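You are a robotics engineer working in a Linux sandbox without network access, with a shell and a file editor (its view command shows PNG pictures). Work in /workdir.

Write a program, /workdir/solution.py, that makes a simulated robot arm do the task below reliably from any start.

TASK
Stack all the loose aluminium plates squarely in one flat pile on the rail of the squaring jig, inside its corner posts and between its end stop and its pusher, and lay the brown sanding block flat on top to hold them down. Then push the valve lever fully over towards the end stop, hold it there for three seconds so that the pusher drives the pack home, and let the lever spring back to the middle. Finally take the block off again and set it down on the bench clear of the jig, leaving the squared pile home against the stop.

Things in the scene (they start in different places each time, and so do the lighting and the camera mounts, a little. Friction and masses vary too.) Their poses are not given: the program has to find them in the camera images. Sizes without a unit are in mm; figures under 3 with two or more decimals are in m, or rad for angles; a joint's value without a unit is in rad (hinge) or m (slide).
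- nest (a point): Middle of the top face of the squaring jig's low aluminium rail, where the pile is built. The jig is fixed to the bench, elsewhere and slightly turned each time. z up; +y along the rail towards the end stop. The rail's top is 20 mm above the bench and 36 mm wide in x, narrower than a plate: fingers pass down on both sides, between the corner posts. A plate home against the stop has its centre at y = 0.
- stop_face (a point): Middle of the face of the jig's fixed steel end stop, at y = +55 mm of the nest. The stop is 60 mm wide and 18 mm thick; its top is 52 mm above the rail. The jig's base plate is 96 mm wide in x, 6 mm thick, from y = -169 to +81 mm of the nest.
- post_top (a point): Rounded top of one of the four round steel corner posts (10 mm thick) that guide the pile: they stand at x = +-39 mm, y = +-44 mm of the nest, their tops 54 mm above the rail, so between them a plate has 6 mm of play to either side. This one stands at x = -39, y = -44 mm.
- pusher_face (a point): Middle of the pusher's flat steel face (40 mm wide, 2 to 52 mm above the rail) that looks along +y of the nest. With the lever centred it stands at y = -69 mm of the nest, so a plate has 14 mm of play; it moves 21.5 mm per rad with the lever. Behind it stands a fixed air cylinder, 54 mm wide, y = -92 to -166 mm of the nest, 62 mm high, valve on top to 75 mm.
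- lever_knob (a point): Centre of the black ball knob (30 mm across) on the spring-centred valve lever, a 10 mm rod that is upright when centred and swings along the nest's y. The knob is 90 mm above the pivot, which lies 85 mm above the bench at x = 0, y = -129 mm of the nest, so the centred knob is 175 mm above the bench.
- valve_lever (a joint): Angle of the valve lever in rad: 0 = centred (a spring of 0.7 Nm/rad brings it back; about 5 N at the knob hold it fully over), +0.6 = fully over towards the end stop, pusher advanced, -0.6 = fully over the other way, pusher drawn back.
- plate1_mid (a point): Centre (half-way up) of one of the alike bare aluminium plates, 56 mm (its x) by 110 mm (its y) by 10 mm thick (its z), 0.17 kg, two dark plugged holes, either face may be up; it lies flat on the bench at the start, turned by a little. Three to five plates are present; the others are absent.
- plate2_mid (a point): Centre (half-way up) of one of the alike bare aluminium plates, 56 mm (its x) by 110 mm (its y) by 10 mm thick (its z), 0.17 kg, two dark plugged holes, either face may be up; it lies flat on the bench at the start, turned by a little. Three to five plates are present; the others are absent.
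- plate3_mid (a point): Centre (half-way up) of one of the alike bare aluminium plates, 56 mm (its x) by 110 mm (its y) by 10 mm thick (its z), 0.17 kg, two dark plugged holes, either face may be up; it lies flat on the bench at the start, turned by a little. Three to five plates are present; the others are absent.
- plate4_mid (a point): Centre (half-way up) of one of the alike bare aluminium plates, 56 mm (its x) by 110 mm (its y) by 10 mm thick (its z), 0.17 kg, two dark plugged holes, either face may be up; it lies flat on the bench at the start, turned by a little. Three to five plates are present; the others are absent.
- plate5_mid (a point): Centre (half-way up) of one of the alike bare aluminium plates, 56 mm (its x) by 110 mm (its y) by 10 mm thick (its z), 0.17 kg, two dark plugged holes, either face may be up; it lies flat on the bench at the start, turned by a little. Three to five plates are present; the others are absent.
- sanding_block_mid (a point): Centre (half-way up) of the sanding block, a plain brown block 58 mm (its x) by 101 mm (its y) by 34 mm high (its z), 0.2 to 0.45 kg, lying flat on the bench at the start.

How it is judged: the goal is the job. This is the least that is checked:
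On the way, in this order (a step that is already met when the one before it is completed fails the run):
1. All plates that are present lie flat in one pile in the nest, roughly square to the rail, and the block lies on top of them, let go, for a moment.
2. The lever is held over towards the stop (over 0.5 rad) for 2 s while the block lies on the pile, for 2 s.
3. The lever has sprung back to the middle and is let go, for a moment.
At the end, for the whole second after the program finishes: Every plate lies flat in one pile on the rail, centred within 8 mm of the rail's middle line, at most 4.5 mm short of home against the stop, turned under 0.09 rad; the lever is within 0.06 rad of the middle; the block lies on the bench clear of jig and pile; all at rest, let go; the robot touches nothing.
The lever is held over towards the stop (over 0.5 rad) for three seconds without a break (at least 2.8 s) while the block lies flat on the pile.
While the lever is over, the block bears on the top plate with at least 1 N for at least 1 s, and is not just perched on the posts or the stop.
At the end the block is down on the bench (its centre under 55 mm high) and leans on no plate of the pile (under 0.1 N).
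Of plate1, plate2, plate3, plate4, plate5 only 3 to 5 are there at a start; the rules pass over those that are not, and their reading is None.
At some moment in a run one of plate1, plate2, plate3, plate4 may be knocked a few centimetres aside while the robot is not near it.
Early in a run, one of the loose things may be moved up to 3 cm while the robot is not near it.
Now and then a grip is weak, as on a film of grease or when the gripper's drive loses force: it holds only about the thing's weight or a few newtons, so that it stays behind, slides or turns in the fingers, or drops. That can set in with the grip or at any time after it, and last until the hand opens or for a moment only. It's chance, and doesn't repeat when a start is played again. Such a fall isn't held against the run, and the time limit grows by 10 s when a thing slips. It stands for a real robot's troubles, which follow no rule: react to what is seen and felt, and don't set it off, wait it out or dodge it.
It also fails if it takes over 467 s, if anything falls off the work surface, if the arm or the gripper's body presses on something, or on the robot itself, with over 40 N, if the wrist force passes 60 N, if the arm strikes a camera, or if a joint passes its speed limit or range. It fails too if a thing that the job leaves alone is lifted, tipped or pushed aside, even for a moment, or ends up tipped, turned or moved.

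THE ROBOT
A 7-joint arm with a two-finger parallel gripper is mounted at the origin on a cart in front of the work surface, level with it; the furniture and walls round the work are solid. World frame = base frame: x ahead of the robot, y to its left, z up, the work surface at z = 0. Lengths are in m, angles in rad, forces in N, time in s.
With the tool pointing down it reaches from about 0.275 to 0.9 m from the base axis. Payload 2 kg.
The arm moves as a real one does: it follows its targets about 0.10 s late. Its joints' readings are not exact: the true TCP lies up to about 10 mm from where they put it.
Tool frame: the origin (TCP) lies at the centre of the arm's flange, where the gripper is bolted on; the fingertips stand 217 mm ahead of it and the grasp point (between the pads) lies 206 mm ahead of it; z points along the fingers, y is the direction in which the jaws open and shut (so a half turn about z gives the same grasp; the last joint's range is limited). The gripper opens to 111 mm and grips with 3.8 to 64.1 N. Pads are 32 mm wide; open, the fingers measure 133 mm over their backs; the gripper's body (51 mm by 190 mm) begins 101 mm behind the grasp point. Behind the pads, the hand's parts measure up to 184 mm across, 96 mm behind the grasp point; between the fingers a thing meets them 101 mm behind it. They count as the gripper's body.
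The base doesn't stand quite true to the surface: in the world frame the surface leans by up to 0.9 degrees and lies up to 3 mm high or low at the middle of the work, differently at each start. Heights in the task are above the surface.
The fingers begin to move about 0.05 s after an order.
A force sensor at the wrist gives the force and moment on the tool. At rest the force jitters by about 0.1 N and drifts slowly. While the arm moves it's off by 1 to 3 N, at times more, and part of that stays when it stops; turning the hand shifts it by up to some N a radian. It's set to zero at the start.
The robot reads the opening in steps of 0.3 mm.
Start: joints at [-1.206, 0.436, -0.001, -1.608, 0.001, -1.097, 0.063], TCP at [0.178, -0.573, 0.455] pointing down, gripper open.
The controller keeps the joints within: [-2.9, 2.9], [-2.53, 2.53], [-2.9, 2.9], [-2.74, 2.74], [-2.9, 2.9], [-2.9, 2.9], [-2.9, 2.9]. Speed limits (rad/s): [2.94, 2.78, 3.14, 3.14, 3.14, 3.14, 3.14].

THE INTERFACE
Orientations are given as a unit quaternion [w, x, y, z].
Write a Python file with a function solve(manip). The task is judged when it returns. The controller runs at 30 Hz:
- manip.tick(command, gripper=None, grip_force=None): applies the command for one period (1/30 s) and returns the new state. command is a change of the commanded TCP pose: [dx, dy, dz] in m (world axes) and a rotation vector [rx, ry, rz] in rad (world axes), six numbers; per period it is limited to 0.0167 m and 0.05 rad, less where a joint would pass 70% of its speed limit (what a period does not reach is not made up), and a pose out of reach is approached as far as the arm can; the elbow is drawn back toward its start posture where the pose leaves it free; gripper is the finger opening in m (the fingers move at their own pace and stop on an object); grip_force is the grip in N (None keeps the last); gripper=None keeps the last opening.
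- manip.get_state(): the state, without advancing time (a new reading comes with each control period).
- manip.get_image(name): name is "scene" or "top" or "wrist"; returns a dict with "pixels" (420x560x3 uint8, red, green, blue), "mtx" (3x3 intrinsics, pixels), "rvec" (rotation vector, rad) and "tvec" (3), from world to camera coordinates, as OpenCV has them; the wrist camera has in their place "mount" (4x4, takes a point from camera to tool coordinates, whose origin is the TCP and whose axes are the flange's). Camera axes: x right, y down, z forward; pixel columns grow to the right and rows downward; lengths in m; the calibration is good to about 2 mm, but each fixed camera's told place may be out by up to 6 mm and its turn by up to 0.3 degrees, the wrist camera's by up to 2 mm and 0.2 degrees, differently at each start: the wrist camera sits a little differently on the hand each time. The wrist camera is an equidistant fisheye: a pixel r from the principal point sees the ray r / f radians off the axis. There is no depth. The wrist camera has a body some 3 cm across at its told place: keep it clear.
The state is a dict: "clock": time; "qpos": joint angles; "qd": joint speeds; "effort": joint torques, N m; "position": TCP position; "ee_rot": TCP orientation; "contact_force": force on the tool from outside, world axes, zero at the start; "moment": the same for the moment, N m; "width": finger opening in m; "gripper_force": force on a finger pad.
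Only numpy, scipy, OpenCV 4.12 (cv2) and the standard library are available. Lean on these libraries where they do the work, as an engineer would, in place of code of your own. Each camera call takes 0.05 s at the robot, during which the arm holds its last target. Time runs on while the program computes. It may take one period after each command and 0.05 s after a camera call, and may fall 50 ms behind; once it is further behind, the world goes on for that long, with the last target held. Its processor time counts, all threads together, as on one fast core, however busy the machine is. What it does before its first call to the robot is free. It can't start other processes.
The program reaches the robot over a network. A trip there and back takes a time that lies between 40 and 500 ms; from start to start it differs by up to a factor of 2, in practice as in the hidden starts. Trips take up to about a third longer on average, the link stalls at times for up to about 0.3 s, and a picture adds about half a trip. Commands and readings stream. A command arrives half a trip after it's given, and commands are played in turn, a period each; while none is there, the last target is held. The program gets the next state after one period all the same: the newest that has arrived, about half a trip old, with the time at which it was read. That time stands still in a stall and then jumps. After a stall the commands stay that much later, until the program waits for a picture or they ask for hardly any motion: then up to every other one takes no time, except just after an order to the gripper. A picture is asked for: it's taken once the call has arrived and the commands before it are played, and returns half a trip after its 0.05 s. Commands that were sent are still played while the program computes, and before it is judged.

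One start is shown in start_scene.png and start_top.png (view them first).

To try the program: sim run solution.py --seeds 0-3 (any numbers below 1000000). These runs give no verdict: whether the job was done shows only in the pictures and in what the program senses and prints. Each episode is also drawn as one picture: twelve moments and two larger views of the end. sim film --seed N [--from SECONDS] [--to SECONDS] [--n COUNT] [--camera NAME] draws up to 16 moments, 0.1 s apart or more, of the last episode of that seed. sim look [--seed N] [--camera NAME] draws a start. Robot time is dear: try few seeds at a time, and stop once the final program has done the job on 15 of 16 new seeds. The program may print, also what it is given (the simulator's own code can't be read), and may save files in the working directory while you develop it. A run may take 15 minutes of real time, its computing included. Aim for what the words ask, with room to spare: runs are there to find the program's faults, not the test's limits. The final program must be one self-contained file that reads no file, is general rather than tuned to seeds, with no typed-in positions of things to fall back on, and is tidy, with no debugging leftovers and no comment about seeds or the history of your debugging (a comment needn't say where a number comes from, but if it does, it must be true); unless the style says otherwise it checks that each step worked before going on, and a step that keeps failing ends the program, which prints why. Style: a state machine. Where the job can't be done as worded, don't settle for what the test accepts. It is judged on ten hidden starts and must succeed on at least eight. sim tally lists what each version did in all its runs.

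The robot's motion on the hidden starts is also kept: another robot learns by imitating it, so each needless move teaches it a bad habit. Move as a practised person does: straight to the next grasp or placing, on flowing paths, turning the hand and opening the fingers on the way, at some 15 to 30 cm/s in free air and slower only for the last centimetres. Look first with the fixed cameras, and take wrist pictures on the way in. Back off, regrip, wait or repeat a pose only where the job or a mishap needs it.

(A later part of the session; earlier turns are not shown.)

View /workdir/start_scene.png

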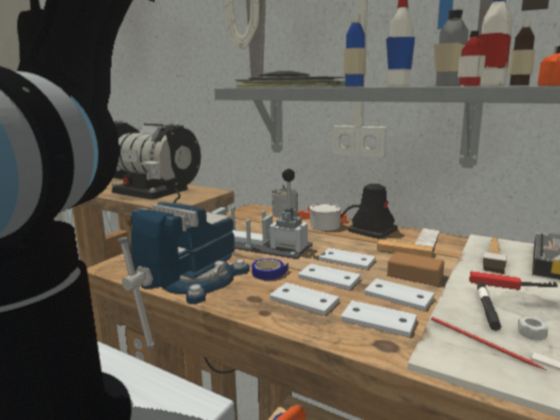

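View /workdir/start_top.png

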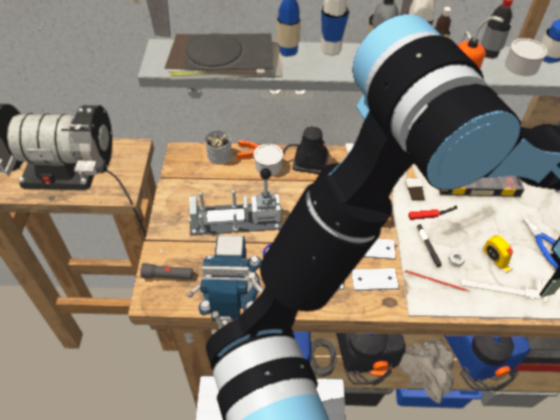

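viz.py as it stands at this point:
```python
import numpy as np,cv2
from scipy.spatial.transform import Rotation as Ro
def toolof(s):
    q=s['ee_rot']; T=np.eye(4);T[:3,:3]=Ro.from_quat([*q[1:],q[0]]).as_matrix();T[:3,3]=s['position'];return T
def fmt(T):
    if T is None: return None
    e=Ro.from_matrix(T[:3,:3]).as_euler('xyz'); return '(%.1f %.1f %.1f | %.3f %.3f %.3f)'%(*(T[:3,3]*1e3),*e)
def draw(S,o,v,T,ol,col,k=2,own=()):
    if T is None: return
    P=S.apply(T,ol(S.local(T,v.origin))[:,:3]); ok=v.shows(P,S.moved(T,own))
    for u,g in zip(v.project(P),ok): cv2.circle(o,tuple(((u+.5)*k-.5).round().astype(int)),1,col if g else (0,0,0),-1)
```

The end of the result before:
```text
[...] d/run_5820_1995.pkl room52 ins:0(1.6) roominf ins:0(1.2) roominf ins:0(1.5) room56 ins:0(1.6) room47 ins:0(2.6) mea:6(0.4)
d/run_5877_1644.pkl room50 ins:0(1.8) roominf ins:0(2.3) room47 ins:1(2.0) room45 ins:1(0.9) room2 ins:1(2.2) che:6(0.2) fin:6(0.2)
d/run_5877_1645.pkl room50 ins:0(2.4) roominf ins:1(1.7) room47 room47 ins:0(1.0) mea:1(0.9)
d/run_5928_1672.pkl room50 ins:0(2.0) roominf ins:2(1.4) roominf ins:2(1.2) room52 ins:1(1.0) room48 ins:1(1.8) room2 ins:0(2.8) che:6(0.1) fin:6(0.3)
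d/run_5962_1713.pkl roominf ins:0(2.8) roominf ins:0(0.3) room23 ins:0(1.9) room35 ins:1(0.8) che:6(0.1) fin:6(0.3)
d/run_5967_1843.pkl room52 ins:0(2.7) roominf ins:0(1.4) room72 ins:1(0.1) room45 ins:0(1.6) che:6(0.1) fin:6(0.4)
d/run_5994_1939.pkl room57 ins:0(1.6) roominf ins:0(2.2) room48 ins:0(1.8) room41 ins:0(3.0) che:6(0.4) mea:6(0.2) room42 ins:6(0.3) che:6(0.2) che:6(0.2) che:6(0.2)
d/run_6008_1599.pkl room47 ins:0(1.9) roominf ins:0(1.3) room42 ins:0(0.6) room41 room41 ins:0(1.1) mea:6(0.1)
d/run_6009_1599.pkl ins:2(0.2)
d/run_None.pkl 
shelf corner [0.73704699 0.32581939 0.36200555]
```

```bash
cd /workdir; cat > t11.py <<'E'
import pickle,numpy as np,solution as S
from viz import *
P=pickle.load(open('d/run_5928_1672.pkl','rb'))[0]
out=[]
for im,r in((P[0][1],(40,200)),(P[1][1],(10,120))):
    v=S.View(im); o=cv2.resize(im['pixels'][...,::-1],None,fx=4,fy=4,interpolation=cv2.INTER_CUBIC)
    for x,z,col in((.74,.36,(0,0,255)),(.78,.36,(0,255,0)),(.82,.36,(255,0,0)),(.78,.34,(0,255,255))):
        for y in np.arange(-.3,.34,.02): cv2.circle(o,tuple((v.project(np.array([x,y,z]))*4+1.5).astype(int)),3,col,-1)
    out.append(o[r[0]*4:r[0]*4+500,r[1]*4:r[1]*4+900])
c,im,s,nm=[p for p in P if p[3]=='measure'][-1]; v=S.View(im,toolof(s),s['width']); b=S.find_block(v,.017); cl=S.find_clutter(v,S.apply(b,(0,0,-.017)),[S.Box(b,S.BLOCK)])
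o=cv2.resize(im['pixels'][...,::-1],None,fx=2,fy=2); draw(S,o,v,b,S.block_outline,(255,0,0))
for u in v.project(cl): cv2.circle(o,tuple((u*2).astype(int)),2,(0,0,255),-1)
cv2.imwrite('m.png',np.hstack([np.vstack(out),cv2.copyMakeBorder(o,0,160,0,0,0)]))
E
python3 t11.py
```

View /workdir/m.png

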